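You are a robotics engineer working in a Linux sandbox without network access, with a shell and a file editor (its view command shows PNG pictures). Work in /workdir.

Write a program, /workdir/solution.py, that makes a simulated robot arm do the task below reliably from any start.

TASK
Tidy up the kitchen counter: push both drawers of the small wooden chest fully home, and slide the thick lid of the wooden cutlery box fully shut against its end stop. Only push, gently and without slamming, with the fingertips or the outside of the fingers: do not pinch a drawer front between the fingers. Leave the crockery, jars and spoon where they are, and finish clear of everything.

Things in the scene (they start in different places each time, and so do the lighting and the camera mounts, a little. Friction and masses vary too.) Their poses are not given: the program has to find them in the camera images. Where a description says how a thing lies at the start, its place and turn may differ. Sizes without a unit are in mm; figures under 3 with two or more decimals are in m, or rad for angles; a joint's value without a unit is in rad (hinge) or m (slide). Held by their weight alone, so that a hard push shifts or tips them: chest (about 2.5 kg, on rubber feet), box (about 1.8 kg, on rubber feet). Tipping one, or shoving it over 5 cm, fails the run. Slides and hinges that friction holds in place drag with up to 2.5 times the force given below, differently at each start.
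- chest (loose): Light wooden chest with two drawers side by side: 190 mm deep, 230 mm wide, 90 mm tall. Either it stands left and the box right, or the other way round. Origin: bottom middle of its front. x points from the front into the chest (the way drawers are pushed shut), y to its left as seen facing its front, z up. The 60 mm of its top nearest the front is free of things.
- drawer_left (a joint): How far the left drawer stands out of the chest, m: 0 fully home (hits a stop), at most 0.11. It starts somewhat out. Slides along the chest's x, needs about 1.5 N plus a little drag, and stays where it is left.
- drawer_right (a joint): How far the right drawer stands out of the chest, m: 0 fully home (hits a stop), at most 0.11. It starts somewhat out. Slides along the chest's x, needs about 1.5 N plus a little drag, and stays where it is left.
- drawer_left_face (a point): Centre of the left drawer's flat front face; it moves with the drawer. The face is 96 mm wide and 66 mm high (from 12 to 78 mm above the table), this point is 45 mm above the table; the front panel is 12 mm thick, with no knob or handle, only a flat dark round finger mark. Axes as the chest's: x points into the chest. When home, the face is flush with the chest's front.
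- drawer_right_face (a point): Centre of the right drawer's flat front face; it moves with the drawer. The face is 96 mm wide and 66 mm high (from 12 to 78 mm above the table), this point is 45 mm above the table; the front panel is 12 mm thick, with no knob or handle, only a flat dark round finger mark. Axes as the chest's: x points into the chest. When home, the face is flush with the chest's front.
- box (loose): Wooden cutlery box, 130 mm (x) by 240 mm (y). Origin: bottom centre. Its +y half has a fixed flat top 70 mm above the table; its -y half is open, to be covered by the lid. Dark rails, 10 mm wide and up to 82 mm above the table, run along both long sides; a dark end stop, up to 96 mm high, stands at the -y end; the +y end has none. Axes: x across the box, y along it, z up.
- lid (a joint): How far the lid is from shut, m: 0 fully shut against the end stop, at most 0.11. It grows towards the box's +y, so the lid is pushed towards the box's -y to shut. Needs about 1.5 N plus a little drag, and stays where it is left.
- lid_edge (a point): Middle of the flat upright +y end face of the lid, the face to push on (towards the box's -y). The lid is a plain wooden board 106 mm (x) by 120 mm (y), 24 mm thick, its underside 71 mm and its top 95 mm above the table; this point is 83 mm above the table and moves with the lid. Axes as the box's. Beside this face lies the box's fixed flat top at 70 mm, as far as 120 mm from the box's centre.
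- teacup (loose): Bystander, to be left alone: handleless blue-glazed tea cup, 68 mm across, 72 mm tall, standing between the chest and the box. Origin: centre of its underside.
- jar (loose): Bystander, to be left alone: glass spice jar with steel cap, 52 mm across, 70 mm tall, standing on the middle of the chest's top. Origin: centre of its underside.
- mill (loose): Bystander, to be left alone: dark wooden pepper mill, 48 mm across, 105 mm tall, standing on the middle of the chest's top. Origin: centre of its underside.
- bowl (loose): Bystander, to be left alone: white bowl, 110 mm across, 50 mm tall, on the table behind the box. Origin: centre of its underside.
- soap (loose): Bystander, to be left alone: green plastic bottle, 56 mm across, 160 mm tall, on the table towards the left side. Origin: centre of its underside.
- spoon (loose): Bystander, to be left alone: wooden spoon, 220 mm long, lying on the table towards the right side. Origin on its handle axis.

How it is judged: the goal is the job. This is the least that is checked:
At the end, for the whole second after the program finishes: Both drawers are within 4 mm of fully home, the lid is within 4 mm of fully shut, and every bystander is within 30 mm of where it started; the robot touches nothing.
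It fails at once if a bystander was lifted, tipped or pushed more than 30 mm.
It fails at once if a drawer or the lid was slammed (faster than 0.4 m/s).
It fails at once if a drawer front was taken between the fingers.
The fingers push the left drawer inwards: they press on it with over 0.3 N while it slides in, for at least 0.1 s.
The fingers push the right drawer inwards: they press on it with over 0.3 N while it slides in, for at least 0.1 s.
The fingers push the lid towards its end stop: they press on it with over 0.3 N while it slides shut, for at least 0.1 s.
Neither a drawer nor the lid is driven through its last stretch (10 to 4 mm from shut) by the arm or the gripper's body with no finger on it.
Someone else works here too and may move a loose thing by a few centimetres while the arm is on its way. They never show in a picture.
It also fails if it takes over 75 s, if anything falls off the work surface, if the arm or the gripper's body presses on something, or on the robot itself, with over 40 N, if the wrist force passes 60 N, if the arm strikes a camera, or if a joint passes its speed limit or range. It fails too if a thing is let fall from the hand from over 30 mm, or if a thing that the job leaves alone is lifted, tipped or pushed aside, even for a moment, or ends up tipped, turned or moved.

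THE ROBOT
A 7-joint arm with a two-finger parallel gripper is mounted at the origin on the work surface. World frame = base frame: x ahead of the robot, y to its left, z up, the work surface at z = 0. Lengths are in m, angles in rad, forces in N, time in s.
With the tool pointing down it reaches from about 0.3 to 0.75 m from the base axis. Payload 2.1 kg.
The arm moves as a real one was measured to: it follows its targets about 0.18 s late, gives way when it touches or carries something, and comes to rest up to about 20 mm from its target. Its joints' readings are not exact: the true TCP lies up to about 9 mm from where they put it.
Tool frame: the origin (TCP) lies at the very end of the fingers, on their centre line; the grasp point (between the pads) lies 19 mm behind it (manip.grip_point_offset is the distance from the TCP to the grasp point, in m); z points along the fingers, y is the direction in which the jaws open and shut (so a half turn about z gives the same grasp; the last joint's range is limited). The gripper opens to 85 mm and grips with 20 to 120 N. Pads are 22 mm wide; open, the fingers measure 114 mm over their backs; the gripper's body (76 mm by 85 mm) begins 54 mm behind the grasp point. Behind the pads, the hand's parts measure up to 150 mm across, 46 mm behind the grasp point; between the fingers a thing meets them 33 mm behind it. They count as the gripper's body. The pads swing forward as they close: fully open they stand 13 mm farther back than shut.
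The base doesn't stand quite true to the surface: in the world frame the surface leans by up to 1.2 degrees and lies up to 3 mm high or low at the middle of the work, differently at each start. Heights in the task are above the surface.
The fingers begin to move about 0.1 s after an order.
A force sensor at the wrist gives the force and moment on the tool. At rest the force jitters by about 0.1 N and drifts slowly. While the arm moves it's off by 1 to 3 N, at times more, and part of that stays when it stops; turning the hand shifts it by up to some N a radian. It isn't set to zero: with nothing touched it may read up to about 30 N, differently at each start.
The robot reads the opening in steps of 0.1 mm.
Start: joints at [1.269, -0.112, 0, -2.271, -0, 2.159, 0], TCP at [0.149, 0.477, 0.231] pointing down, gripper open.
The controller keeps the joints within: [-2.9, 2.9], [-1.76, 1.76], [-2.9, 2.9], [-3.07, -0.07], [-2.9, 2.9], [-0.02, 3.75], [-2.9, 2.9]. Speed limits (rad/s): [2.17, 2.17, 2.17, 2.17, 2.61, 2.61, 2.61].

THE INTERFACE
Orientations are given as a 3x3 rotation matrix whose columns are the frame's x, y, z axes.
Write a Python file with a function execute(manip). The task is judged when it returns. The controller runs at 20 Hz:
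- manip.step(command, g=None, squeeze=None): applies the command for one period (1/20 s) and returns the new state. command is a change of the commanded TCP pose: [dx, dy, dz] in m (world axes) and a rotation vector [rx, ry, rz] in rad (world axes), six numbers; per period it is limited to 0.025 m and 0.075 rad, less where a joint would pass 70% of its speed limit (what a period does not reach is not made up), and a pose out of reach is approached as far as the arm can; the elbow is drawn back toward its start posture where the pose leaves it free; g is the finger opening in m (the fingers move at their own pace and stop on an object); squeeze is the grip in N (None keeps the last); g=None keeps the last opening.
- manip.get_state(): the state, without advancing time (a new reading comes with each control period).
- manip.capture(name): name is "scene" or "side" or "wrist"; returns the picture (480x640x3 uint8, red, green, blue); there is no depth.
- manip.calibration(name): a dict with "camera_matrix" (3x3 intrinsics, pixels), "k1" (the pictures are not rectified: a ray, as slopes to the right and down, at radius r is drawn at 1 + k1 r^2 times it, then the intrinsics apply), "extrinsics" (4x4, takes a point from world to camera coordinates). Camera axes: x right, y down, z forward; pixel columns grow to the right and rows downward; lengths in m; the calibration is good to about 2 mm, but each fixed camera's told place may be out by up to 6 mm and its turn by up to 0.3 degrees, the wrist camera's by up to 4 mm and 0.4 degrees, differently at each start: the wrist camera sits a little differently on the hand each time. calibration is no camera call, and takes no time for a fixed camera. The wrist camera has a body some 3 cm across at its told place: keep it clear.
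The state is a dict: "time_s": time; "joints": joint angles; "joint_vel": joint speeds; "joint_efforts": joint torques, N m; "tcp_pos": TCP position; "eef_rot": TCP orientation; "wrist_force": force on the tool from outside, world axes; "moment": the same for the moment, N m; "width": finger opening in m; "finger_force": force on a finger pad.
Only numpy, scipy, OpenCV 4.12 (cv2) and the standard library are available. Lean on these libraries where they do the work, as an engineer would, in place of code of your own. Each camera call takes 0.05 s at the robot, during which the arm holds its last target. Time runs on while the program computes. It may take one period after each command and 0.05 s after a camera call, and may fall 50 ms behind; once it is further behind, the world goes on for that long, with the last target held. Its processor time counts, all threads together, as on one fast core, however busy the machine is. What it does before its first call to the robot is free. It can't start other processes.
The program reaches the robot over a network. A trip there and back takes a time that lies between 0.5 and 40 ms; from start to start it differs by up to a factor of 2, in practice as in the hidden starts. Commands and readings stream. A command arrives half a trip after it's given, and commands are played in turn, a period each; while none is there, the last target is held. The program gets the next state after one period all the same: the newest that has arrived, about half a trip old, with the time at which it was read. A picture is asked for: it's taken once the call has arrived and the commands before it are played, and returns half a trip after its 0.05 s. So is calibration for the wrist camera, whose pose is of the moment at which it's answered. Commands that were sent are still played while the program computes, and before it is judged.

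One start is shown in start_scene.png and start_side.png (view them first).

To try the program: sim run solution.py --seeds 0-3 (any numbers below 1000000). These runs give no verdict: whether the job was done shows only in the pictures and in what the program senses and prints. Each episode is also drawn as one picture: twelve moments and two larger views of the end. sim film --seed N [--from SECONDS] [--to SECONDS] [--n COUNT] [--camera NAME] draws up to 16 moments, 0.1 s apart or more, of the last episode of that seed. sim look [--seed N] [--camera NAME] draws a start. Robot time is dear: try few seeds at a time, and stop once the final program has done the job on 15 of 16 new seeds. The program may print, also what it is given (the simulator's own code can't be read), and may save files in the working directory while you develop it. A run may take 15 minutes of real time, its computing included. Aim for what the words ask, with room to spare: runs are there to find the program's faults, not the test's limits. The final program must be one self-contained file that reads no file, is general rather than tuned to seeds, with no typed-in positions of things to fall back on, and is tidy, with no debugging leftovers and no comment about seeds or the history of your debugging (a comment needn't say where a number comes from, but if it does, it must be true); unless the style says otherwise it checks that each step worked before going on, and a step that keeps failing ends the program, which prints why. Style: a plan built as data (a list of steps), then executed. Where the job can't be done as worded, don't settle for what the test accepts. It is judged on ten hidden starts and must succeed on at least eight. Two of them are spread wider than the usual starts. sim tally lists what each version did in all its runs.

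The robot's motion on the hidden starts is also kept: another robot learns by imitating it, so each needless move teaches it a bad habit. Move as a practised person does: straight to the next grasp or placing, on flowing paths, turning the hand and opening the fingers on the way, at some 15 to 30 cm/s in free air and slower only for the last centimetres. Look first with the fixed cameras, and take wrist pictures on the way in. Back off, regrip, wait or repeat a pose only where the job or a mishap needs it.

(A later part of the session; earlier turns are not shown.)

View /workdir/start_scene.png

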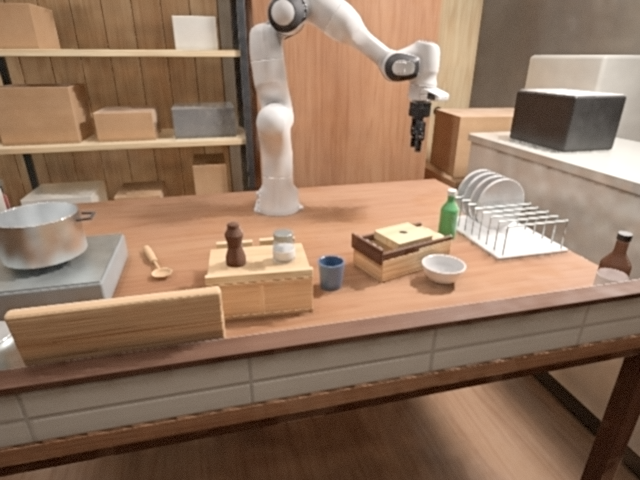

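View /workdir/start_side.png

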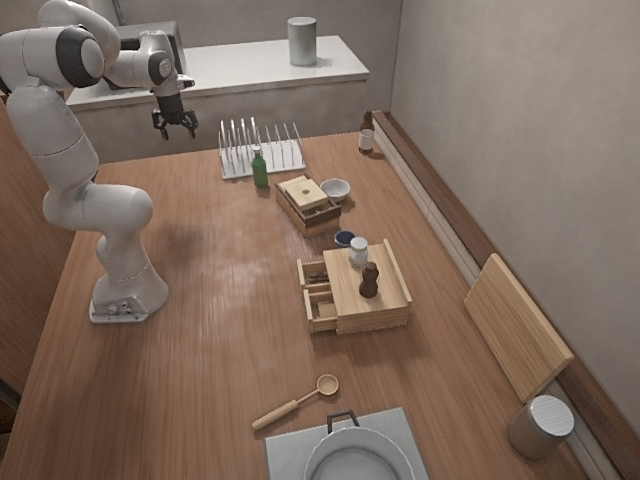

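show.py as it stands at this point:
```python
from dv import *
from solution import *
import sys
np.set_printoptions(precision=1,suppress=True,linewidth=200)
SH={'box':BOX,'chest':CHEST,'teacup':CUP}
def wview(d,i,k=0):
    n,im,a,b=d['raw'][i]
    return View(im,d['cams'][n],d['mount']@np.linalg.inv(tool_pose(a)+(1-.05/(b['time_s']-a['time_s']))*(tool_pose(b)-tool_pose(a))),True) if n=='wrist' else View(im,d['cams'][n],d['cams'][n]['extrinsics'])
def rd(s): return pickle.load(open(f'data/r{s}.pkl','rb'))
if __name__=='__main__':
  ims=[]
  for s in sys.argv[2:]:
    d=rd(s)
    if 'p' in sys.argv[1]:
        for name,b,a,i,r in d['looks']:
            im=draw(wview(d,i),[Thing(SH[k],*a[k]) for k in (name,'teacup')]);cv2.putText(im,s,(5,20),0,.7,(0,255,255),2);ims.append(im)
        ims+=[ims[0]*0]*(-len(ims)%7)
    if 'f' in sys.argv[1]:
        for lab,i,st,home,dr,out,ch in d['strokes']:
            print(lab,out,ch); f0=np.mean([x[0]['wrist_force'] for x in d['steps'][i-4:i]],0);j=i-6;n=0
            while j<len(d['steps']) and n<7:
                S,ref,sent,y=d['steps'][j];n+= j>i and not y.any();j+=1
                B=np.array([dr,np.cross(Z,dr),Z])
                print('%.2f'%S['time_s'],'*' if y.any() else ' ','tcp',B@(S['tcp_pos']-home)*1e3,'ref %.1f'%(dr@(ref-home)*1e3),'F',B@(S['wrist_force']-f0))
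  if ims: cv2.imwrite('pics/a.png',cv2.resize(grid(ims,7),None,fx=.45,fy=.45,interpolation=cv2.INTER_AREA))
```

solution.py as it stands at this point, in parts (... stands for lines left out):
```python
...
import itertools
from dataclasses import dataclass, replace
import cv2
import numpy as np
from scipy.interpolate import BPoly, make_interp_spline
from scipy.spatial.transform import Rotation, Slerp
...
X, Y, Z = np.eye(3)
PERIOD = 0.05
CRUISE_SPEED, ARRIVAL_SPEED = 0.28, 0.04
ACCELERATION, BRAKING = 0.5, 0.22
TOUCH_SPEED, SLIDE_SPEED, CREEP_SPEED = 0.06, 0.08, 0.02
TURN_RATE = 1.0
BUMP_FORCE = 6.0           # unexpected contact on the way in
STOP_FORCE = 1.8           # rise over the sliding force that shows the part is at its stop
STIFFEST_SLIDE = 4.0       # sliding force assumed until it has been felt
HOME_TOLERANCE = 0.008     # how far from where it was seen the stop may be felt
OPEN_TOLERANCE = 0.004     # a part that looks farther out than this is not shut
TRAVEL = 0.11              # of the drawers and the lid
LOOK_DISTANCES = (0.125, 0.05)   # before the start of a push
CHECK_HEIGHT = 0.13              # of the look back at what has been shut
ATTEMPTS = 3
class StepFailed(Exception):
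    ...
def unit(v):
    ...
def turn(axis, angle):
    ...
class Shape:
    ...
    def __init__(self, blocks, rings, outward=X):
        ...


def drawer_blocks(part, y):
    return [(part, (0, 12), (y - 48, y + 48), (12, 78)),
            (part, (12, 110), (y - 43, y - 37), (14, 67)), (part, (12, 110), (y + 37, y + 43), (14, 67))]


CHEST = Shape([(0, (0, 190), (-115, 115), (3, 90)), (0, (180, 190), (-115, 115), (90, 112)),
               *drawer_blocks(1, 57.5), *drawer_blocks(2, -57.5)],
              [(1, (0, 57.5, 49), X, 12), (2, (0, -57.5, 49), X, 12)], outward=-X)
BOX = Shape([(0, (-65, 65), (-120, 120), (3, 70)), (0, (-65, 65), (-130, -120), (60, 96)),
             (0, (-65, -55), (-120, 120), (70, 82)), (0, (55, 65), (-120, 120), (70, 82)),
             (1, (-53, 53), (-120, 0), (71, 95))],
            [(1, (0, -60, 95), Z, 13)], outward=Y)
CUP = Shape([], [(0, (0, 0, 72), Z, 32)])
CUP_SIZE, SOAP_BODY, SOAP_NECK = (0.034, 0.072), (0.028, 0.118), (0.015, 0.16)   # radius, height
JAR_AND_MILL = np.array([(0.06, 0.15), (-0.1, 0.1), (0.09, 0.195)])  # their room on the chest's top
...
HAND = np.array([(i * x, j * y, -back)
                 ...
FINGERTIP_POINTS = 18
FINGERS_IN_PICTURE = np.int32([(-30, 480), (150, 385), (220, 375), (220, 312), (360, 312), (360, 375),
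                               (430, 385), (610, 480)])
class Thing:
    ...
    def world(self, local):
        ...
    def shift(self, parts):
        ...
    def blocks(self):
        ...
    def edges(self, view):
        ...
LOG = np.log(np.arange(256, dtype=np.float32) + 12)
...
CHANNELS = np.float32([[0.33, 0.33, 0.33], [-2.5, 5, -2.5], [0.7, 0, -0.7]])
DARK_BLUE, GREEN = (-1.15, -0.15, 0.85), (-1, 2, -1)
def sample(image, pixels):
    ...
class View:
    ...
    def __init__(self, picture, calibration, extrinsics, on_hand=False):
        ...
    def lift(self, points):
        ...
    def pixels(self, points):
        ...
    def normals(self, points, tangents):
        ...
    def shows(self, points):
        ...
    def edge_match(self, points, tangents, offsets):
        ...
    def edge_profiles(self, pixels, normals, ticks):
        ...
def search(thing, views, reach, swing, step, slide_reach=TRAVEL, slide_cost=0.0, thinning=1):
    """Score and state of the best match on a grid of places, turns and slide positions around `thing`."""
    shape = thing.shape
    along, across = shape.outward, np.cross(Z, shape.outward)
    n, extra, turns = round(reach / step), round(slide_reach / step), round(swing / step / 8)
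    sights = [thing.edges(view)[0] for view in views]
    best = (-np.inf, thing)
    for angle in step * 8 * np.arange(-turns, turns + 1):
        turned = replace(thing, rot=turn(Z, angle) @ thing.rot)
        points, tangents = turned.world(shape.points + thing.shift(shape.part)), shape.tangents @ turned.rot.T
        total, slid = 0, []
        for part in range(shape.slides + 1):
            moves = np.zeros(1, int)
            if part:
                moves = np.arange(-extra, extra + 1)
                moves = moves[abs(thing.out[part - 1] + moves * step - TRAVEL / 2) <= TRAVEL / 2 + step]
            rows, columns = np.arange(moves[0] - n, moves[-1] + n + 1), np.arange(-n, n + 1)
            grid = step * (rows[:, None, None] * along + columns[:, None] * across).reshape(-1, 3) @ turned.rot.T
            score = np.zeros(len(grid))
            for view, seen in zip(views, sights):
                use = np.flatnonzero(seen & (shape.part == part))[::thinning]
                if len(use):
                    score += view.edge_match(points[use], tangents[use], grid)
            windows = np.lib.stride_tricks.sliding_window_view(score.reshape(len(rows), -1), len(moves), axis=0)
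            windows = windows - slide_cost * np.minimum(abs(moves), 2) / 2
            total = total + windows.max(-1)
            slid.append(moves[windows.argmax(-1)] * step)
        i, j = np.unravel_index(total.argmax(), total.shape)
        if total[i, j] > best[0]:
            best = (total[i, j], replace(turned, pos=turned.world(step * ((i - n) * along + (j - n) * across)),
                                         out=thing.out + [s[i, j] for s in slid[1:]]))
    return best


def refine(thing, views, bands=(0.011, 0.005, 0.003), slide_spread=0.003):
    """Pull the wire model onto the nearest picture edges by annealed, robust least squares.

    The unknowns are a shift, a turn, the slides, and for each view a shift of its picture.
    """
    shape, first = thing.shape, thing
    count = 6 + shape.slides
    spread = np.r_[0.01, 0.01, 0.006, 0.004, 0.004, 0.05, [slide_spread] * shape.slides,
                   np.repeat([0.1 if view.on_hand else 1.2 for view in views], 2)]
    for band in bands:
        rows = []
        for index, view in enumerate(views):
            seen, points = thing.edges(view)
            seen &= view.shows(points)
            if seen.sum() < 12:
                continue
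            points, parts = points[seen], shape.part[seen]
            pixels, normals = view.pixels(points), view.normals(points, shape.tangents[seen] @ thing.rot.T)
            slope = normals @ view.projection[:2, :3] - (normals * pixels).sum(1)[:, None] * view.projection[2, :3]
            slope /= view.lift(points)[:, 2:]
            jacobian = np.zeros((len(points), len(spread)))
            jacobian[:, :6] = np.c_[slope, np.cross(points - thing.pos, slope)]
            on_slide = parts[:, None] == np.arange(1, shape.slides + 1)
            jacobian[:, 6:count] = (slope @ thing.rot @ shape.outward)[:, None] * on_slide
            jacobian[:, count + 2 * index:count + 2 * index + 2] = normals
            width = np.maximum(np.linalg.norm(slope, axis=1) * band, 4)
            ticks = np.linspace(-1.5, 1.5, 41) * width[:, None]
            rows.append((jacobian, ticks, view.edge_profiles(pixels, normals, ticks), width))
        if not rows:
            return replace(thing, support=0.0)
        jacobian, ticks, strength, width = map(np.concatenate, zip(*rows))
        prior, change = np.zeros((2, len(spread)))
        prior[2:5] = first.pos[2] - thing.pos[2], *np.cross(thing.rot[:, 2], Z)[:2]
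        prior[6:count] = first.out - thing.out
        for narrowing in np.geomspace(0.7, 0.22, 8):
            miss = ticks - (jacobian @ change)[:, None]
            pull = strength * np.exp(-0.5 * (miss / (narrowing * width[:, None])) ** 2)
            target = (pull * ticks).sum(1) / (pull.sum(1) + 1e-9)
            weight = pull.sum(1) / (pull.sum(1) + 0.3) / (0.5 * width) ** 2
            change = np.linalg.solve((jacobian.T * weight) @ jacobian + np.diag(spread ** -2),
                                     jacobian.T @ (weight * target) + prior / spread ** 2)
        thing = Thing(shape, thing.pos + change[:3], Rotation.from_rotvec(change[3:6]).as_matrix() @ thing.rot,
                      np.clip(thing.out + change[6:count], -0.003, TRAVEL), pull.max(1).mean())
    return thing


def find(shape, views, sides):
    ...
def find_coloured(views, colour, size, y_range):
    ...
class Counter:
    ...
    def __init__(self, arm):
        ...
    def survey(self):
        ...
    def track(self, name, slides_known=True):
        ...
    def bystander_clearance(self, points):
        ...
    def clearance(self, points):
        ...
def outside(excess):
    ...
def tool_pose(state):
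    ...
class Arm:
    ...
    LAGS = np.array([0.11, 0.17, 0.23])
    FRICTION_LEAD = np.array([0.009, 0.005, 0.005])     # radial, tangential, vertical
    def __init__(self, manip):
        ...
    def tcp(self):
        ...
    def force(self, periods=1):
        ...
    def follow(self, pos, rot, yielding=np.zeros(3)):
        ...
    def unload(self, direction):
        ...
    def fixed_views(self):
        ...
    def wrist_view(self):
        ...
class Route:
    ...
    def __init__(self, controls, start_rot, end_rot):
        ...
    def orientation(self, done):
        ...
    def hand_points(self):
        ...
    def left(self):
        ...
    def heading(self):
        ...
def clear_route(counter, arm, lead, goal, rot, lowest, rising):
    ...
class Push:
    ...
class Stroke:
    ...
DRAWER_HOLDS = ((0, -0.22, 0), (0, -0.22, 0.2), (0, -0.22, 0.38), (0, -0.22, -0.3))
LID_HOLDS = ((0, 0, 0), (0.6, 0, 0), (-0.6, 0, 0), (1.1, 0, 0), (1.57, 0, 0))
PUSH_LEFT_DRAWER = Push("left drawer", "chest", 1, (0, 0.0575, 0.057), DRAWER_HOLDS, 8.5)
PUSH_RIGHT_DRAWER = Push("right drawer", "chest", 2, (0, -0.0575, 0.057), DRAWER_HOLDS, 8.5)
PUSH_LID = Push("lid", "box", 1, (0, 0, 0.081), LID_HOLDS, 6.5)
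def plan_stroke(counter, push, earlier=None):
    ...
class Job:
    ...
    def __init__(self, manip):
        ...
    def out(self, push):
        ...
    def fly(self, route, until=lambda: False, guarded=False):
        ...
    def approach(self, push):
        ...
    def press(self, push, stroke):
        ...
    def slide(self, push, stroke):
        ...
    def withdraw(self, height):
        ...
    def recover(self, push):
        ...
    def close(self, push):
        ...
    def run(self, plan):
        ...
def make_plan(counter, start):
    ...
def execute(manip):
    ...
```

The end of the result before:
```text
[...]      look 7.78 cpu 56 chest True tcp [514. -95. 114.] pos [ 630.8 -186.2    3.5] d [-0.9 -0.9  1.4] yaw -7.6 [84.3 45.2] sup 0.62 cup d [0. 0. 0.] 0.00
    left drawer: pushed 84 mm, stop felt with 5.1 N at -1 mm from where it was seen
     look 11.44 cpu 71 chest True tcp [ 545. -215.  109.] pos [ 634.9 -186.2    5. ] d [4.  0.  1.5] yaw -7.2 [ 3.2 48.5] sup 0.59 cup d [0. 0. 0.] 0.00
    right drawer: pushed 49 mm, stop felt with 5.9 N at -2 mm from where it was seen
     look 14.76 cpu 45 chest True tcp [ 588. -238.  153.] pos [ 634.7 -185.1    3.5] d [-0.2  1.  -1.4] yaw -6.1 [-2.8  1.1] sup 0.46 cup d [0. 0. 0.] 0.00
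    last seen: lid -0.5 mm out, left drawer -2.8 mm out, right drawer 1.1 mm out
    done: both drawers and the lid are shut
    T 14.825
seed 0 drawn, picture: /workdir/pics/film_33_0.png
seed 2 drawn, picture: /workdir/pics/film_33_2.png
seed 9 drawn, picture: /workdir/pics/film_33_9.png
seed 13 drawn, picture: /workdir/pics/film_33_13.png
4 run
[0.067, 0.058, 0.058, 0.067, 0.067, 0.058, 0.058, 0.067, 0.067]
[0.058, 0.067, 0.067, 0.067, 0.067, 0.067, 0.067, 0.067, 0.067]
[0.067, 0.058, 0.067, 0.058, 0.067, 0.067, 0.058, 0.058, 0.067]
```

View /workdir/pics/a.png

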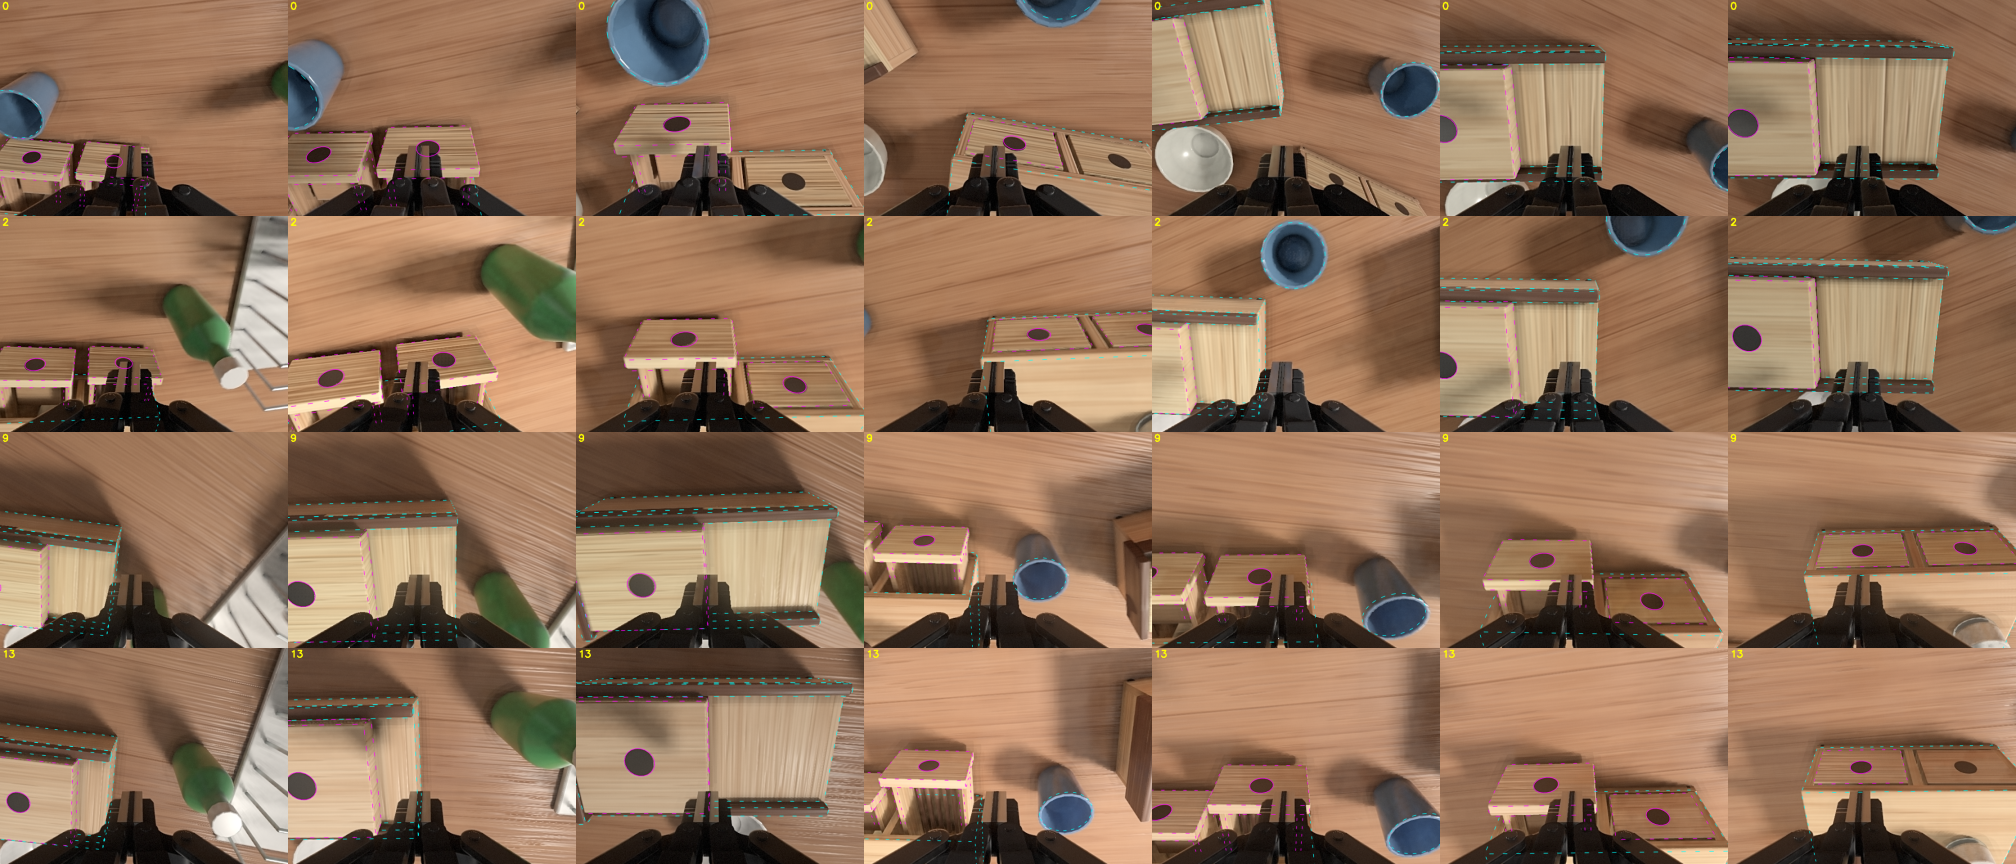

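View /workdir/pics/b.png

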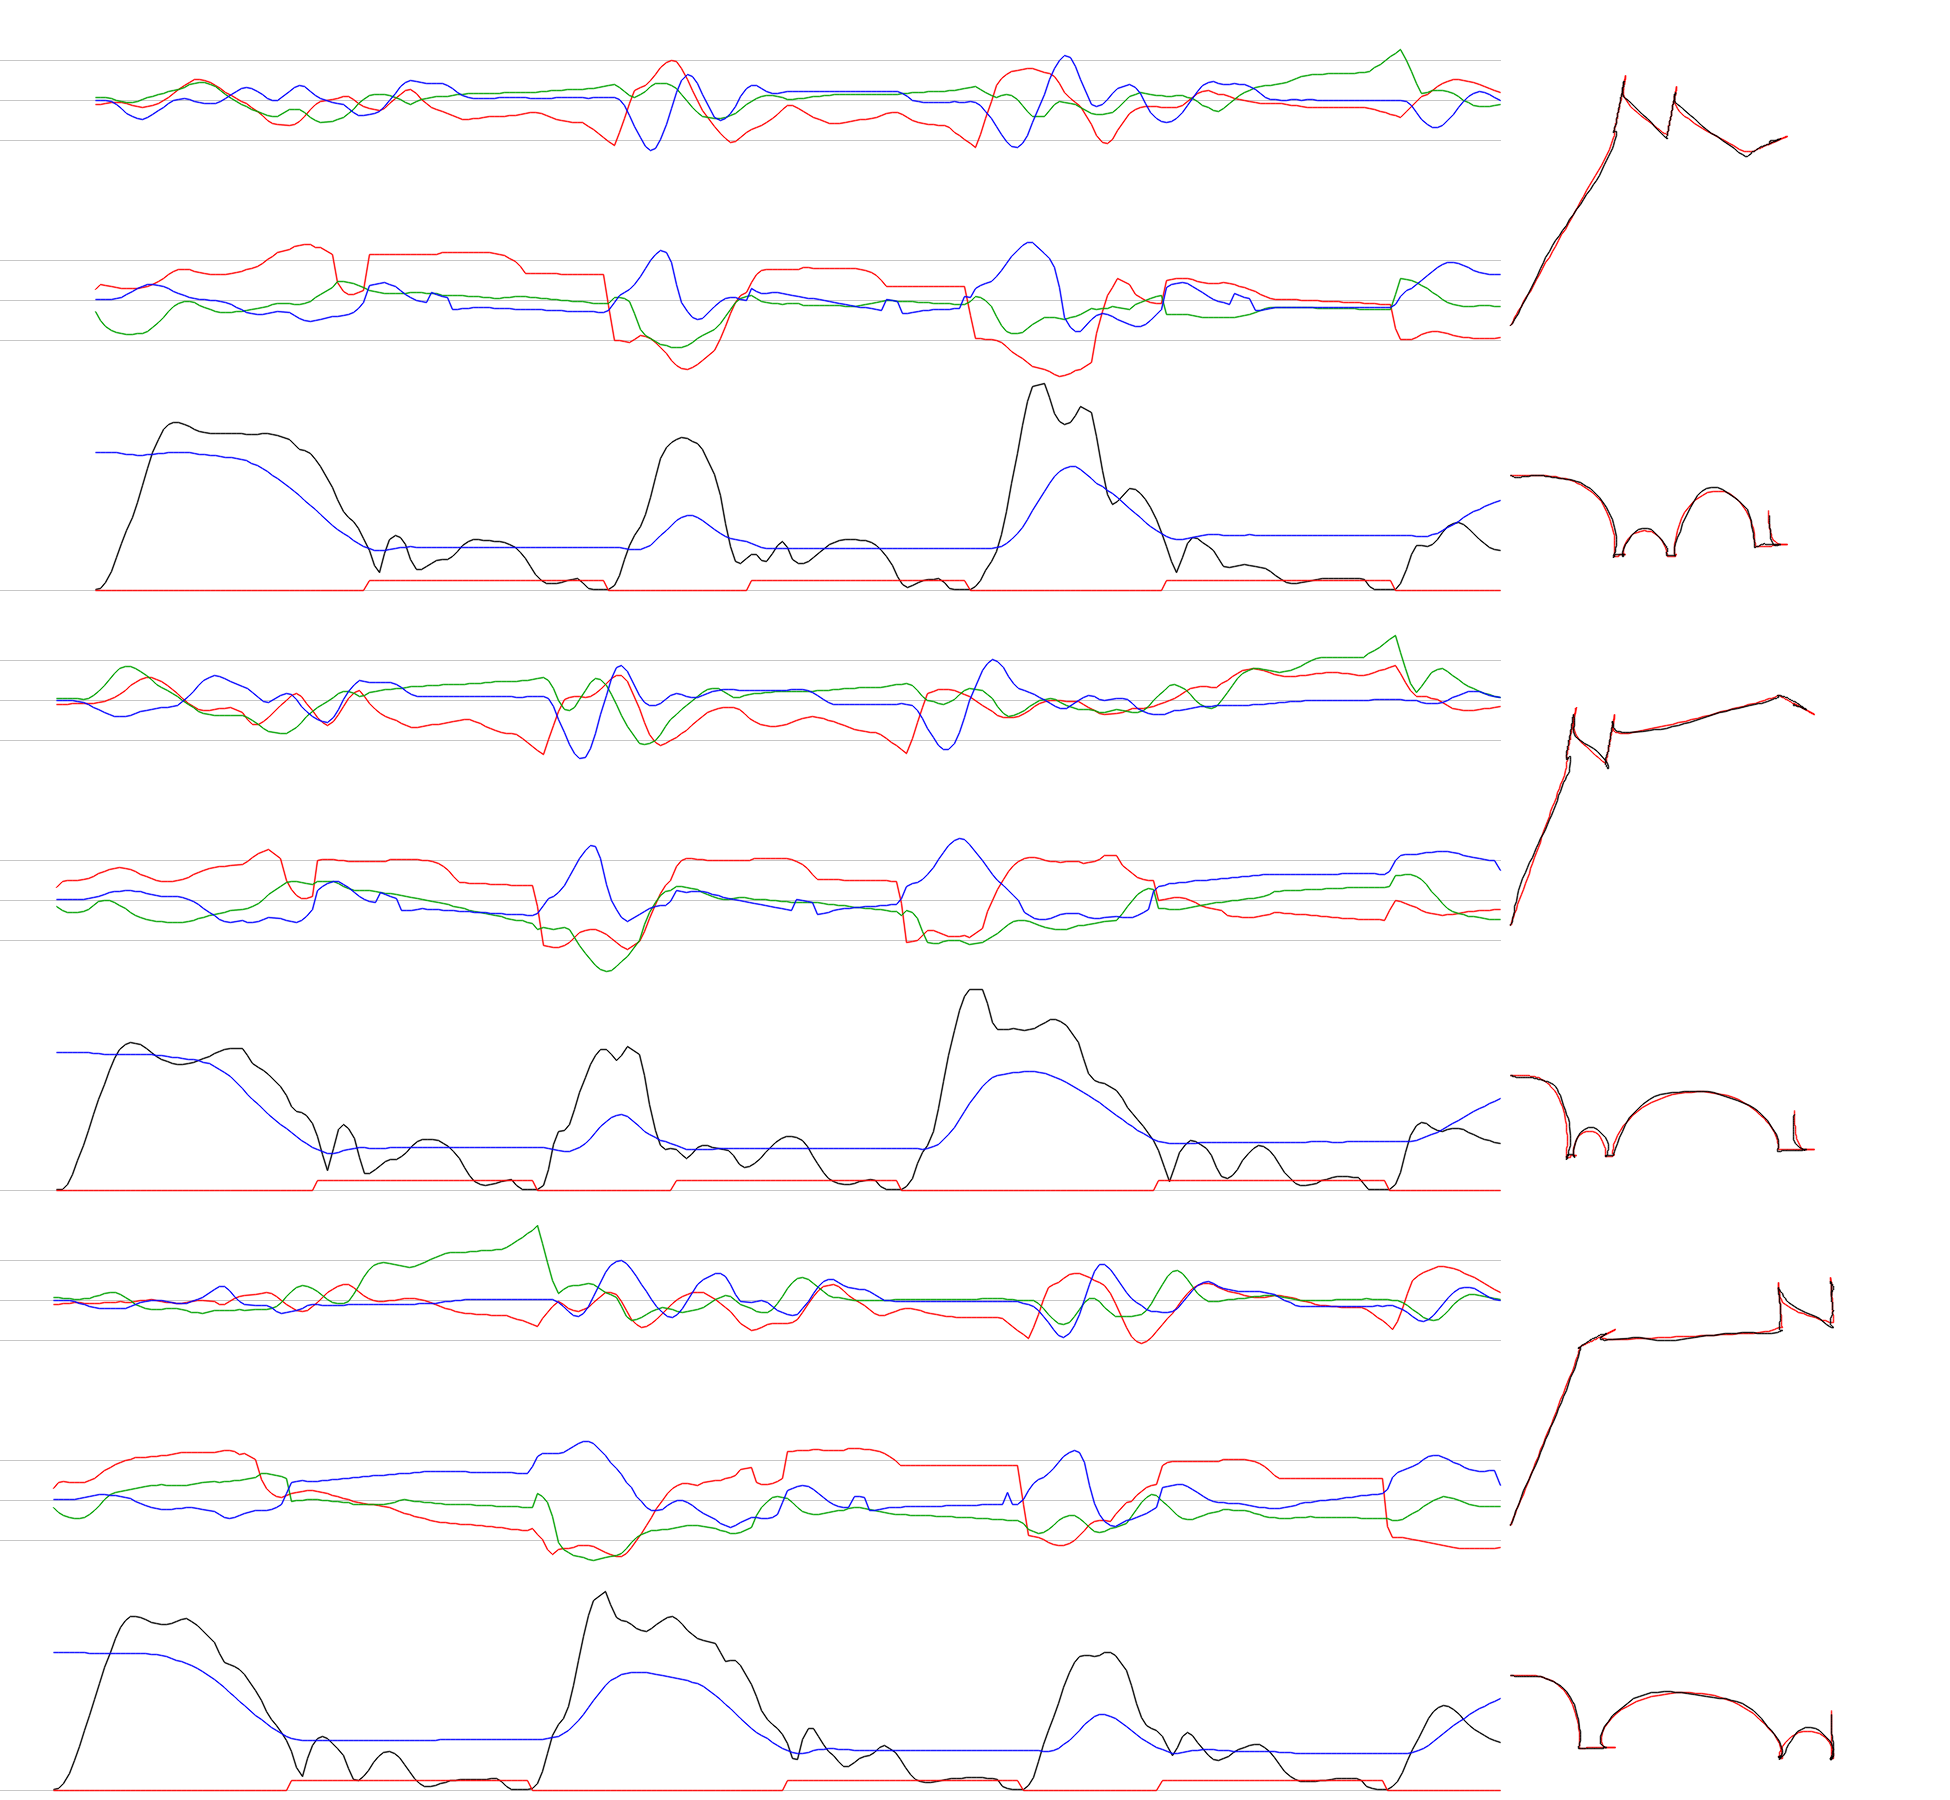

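```bash
cd /workdir; cat > t10.py <<'E'
from show import *
ims=[]
for s,k in ((9,4),(9,5),(9,6),(0,3),(2,3),(13,6)):
    d=rd(s);name,b,a,i,r=d['looks'][k]
    ims.append(draw(wview(d,i),[Thing(CHEST,*a['chest'])],1.5,(0,150,640,480)))
cv2.imwrite('pics/a.png',grid(ims,2))
E
python3 t10.py; sim film --seed 9 --camera scene --from 0 --to 16 --n 2
```

View /workdir/pics/a.png

```text
picture: /workdir/pics/part_0_9.png
```

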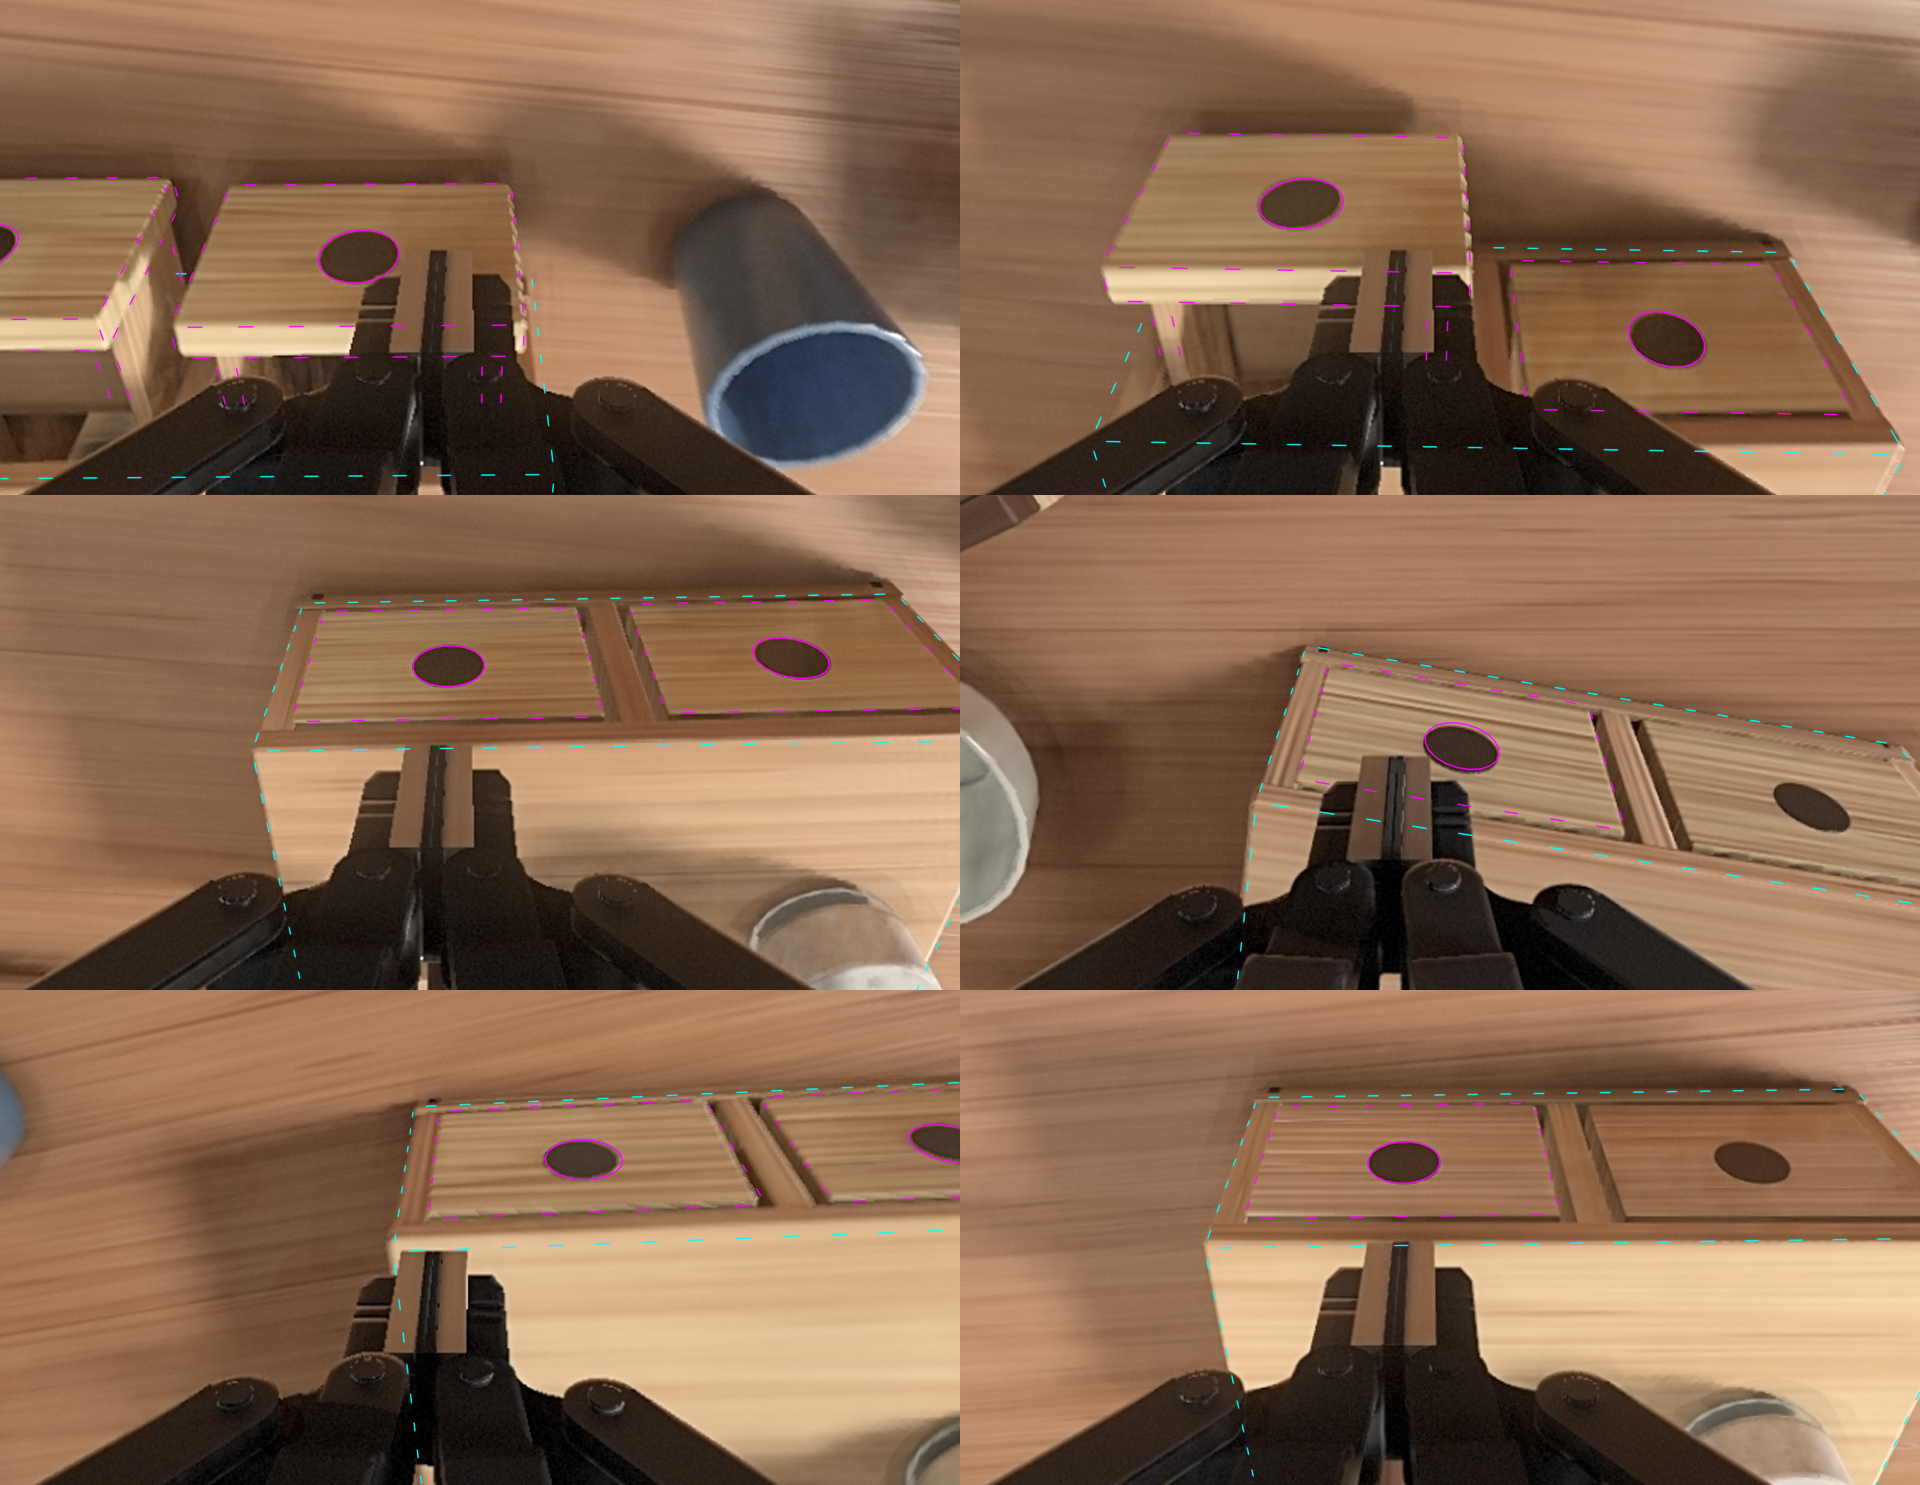

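```bash
cd /workdir; cat > t10.py <<'E'
from show import *
ims=[]
for s,k in ((9,6),(0,3)):
    d=rd(s);name,b,a,i,r=d['looks'][k];v=wview(d,i)
    t=Thing(CHEST,*a['chest']);t.out[:]=0
    U,W=np.meshgrid(np.arange(-.13,.13,1/7000),np.arange(.105,-.015,-1/7000))
    im=sample(v.picture,v.pixels(t.world(np.stack([0*U,U,W],-1))))[...,::-1].copy()
    for z in range(-10,101,10): cv2.putText(im,'-%d'%z,(0,int((105-z)*7)+4),0,.5,(0,255,255));cv2.putText(im,'-%d'%z,(900,int((105-z)*7)+4),0,.5,(0,255,255))
    for y in range(-120,121,10): cv2.putText(im,'|%d'%y,(int((y+130)*7)-2,830),0,.45,(0,255,255));cv2.putText(im,'|',(int((y+130)*7)-2,420),0,.45,(0,255,255))
    ims.append(im)
cv2.imwrite('pics/a.png',np.vstack(ims))
E
python3 t10.py
```

View /workdir/pics/a.png

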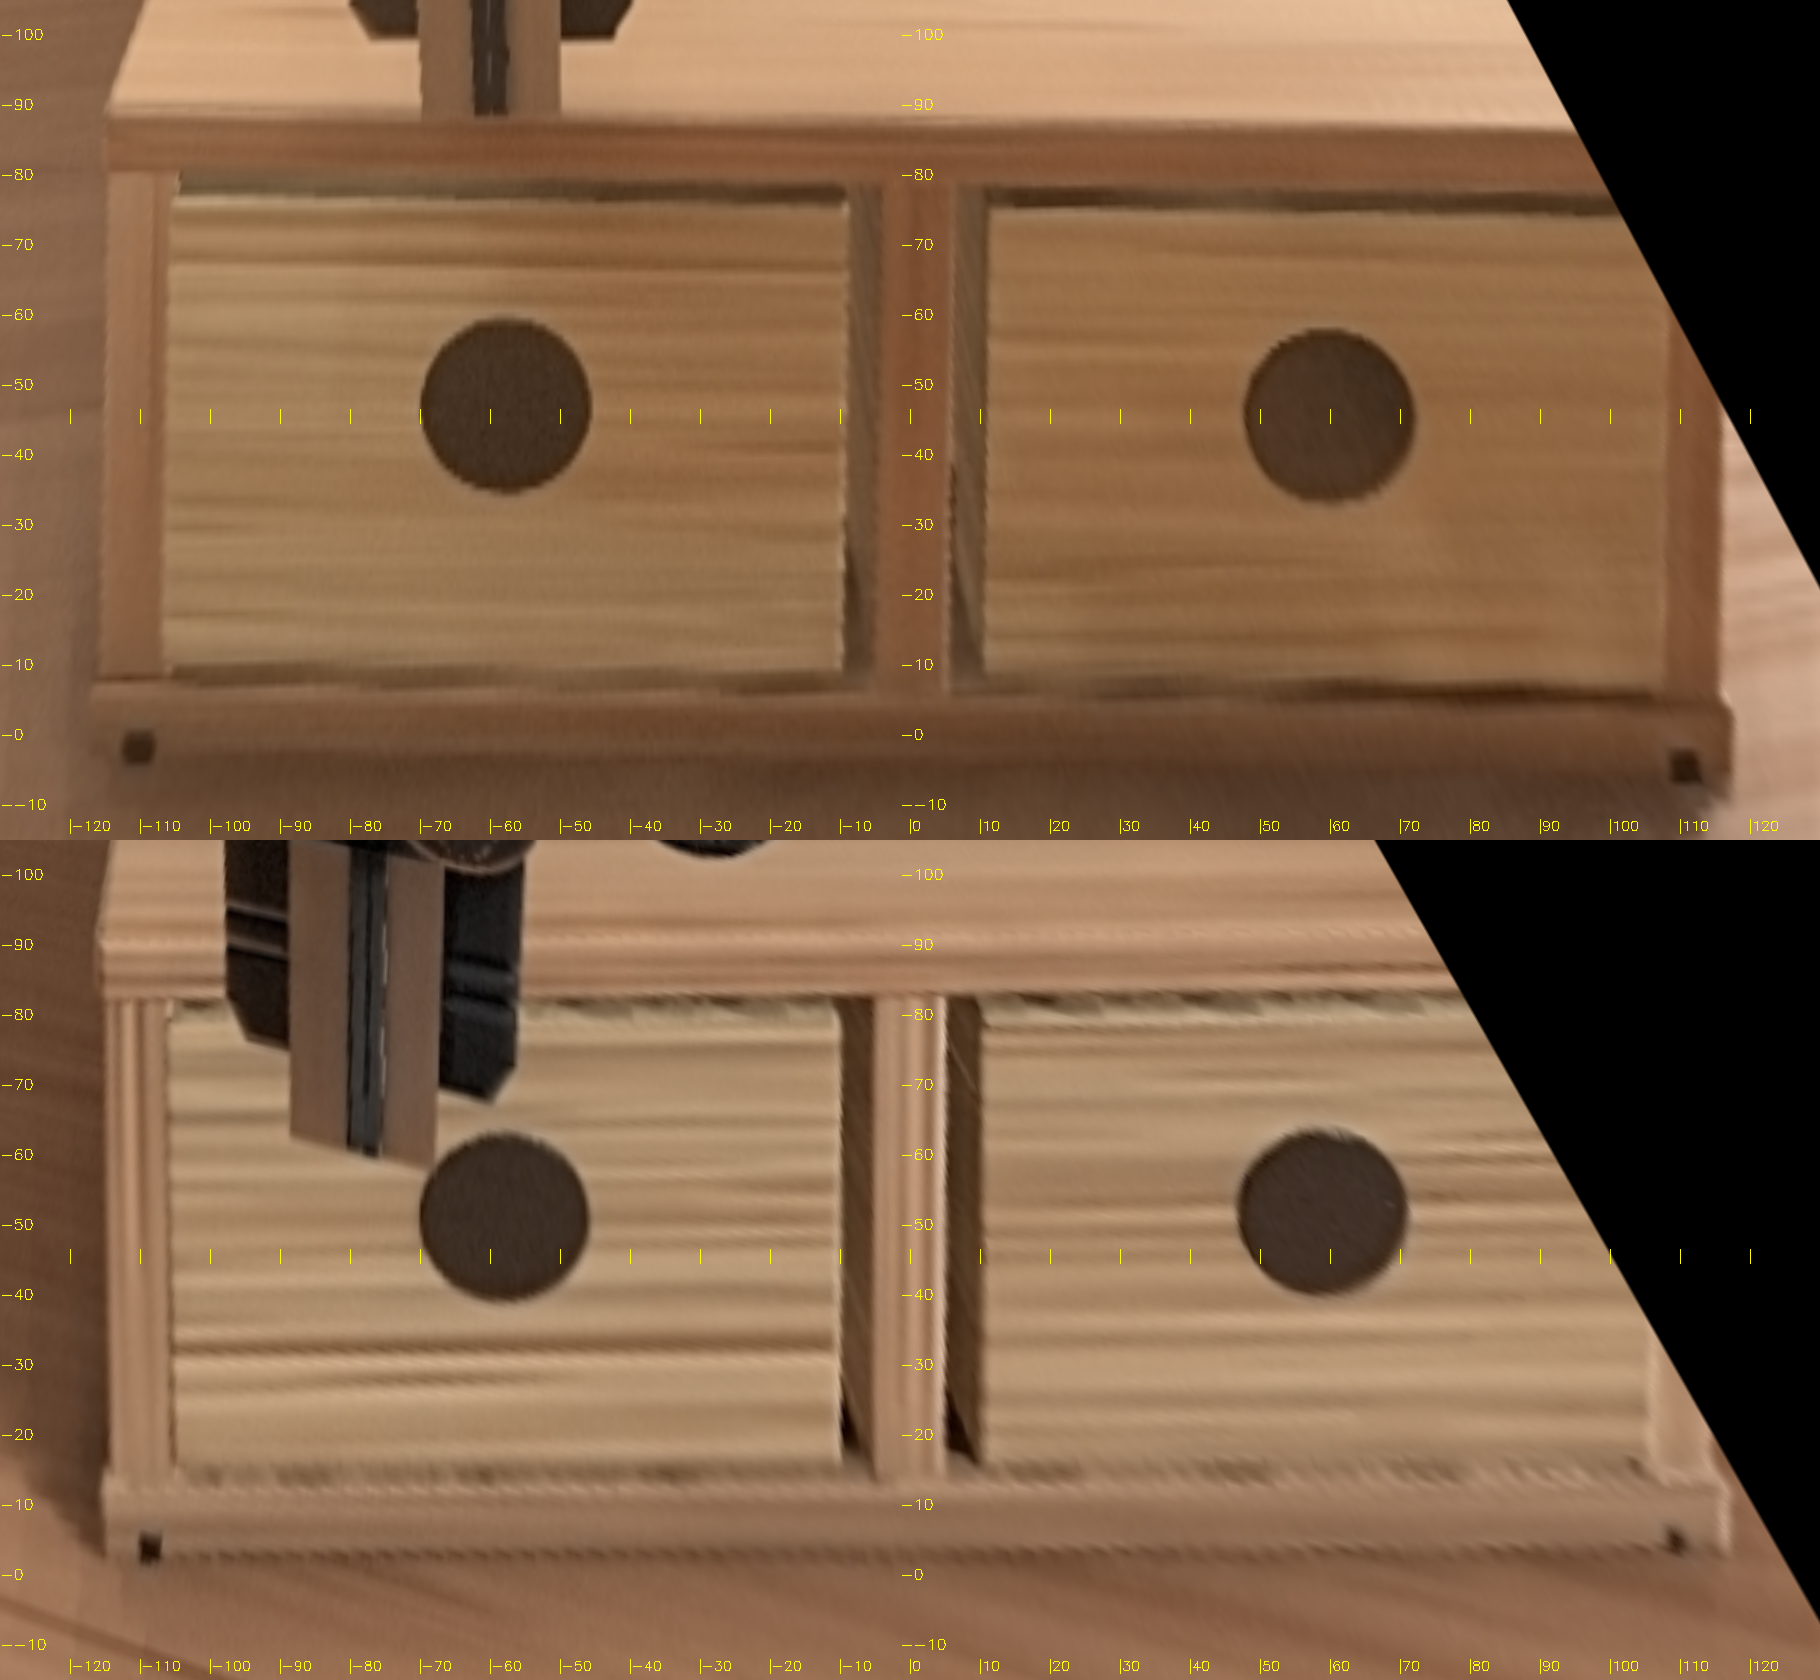

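```bash
cd /workdir; python3 - <<'E'
s=open('solution.py').read()
def rep(a,b):
    global s
    assert a in s,a
    s=s.replace(a,b)
rep("(-115, 115), (3, 90)), (0, (180, 190), (-115, 115), (90, 112)),","(-115, 115), (0, 90)), (0, (180, 190), (-115, 115), (90, 112)),\n               (0, (0, 1), (5, 107), (9, 82)), (0, (0, 1), (-107, -5), (9, 82)),")
s=s.replace("57.5","58").replace("0.0575","0.058")
rep("(-120, 120), (3, 70))","(-120, 120), (0, 70))")
rep("np.clip(thing.out + change[6:count], -0.003, TRAVEL)","np.clip(thing.out + change[6:count], 0, TRAVEL)")
rep("out=thing.out + [s[i, j] for s in slid[1:]]","out=np.clip(thing.out + [s[i, j] for s in slid[1:]], 0, TRAVEL)")
rep("0.006, 0.004, 0.004, 0.05","0.008, 0.012, 0.012, 0.05")
rep("bands=(0.011, 0.005, 0.003)","bands=(0.011, 0.006, 0.0035, 0.002)")
open('solution.py','w').write(s)
E
cat > t11.py <<'E'
from show import *
class A: pass
for s in sys.argv[1:]:
    d=rd(s);a=A();c=Counter(a);print('seed',s)
    for name,b,af,i,r in d['looks']:
        v=wview(d,i);a.wrist_view=lambda:v
        c.things={k:Thing(SH[k],b[k][0],b[k][1],np.maximum(b[k][2],0)) for k in b}
        ok=c.track(name);R=d['raw'][i];vel=(R[3]['tcp_pos']-R[2]['tcp_pos'])/(R[3]['time_s']-R[2]['time_s'])
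        print('  ',name,ok,desc(c.things[name]),'v',vel*100)
E
python3 t11.py 0 2 9 13
```

```text
seed 0
   chest True [639.5 158.4   6.5] yaw -14.4 tilt [-0.1  0.2] out [79.6 72.1] sup 0.48 v [ 19.1 -11.3 -12.4]
   chest True [636.4 164.7   9.7] yaw -12.6 tilt [-0.6 -0.4] out [78.8 72.7] sup 0.55 v [ 11.4  -3.5 -15.5]
   chest True [640.5 163.8  10.2] yaw -12.6 tilt [-0.7 -0.9] out [ 0.  76.1] sup 0.48 v [-12.8 -14.2 -12.7]
   chest True [643.1 164.1  10.4] yaw -12.5 tilt [-0.5 -0.3] out [0.4 0.3] sup 0.47 v [-10.9 -14.4  30.1]
   box True [ 526.3 -134.3    8.3] yaw 21.5 tilt [-0.3  0. ] out [34.6] sup 0.47 v [-14.8 -24.8 -13.1]
   box True [ 528.4 -134.7    5.5] yaw 21.8 tilt [-1.1 -0.3] out [34.3] sup 0.49 v [  3.7  -5.  -14.4]
   box True [ 528.4 -134.9    7.3] yaw 21.7 tilt [-1.  -0.2] out [0.] sup 0.53 v [-1.3  0.9  6. ]
seed 2
   chest True [580.2 300.8   4.1] yaw -11.1 tilt [-0.3 -0.8] out [64.2 59.9] sup 0.50 v [ 16.6  -6.9 -15.7]
   chest True [577.2 301.5   7.6] yaw -11.7 tilt [-0.1 -0.3] out [63.8 59.5] sup 0.59 v [ 11.5  -2.4 -14.7]
   chest True [582.1 301.7   8.7] yaw -11.5 tilt [-0.8 -0.4] out [ 0.6 63.1] sup 0.35 v [-15.  -16.8 -12.8]
   chest True [585.1 301.    8.5] yaw -11.3 tilt [-1.1 -0.2] out [0. 0.] sup 0.31 v [  1.5 -23.   25.2]
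   box True [ 575.2 -192.3   -0.5] yaw -25.4 tilt [-0.9 -0.3] out [42.2] sup 0.35 v [  5.4 -24.6  -9.2]
   box True [ 576.  -191.9   -0.8] yaw -25.5 tilt [-0.9  0.3] out [41.8] sup 0.42 v [  3.4 -11.6 -12.8]
   box True [ 577.5 -192.2    0.3] yaw -25.5 tilt [-1.4 -0.3] out [0.] sup 0.53 v [ 0.3 -0.3  7.1]
seed 9
   box True [551.8 254.8   0.4] yaw 23.0 tilt [-0.1 -0.1] out [39.1] sup 0.41 v [ 21.7  -9.5 -10.9]
   box True [549.9 258.1   2.6] yaw 23.5 tilt [-0.2  0.1] out [38.] sup 0.44 v [ 10.4  -3.5 -15.1]
   box True [552.1 254.1   6.1] yaw 23.1 tilt [-0.2  0.2] out [0.] sup 0.33 v [  2.5 -24.9  22. ]
   chest True [ 639.6 -178.5    3. ] yaw 5.0 tilt [-0.1 -0. ] out [53.5 55.7] sup 0.39 v [ -0.2 -22.1 -11.3]
   chest True [ 633.7 -176.9    5.9] yaw 5.1 tilt [-0.   0.2] out [48.  50.7] sup 0.48 v [  0.9 -13.1 -15.2]
   chest True [ 642.4 -177.3    3.1] yaw 4.9 tilt [-0.   0.3] out [ 0.4 56.2] sup 0.37 v [-10.4 -16.1 -11.5]
   chest True [ 643.3 -175.7    4. ] yaw 4.7 tilt [-0.2  0.5] out [0.2 0. ] sup 0.47 v [-1.3  0.2  6.9]
seed 13
   box True [538.9 246.    5.2] yaw 2.6 tilt [-0.2 -0.3] out [82.8] sup 0.49 v [ 23.2  -6.2 -12.1]
   box True [538.9 247.8   4.7] yaw 3.1 tilt [-0.4 -0.3] out [82.4] sup 0.45 v [ 11.1  -2.4 -14.4]
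   box True [541.3 247.9   6.8] yaw 3.0 tilt [-0.3 -0.6] out [0.] sup 0.47 v [  0.4 -24.6  22.5]
   chest True [ 632.  -184.     2.7] yaw -6.8 tilt [-0.2 -0.3] out [84.1 45.7] sup 0.43 v [ -2.9 -24.4  -7.1]
   chest True [ 630.7 -186.3    2.8] yaw -7.4 tilt [-0.2  0.1] out [83.1 44.2] sup 0.61 v [ -0.2 -11.5 -18.6]
   chest True [ 634.3 -186.     2.7] yaw -6.9 tilt [-0.2 -0. ] out [ 0.1 46.7] sup 0.52 v [ -9.7 -16.6 -10.7]
   chest True [ 634.3 -184.3    4. ] yaw -7.1 tilt [-0.4 -0.1] out [0. 0.] sup 0.48 v [-1.6  0.1  6.9]
```

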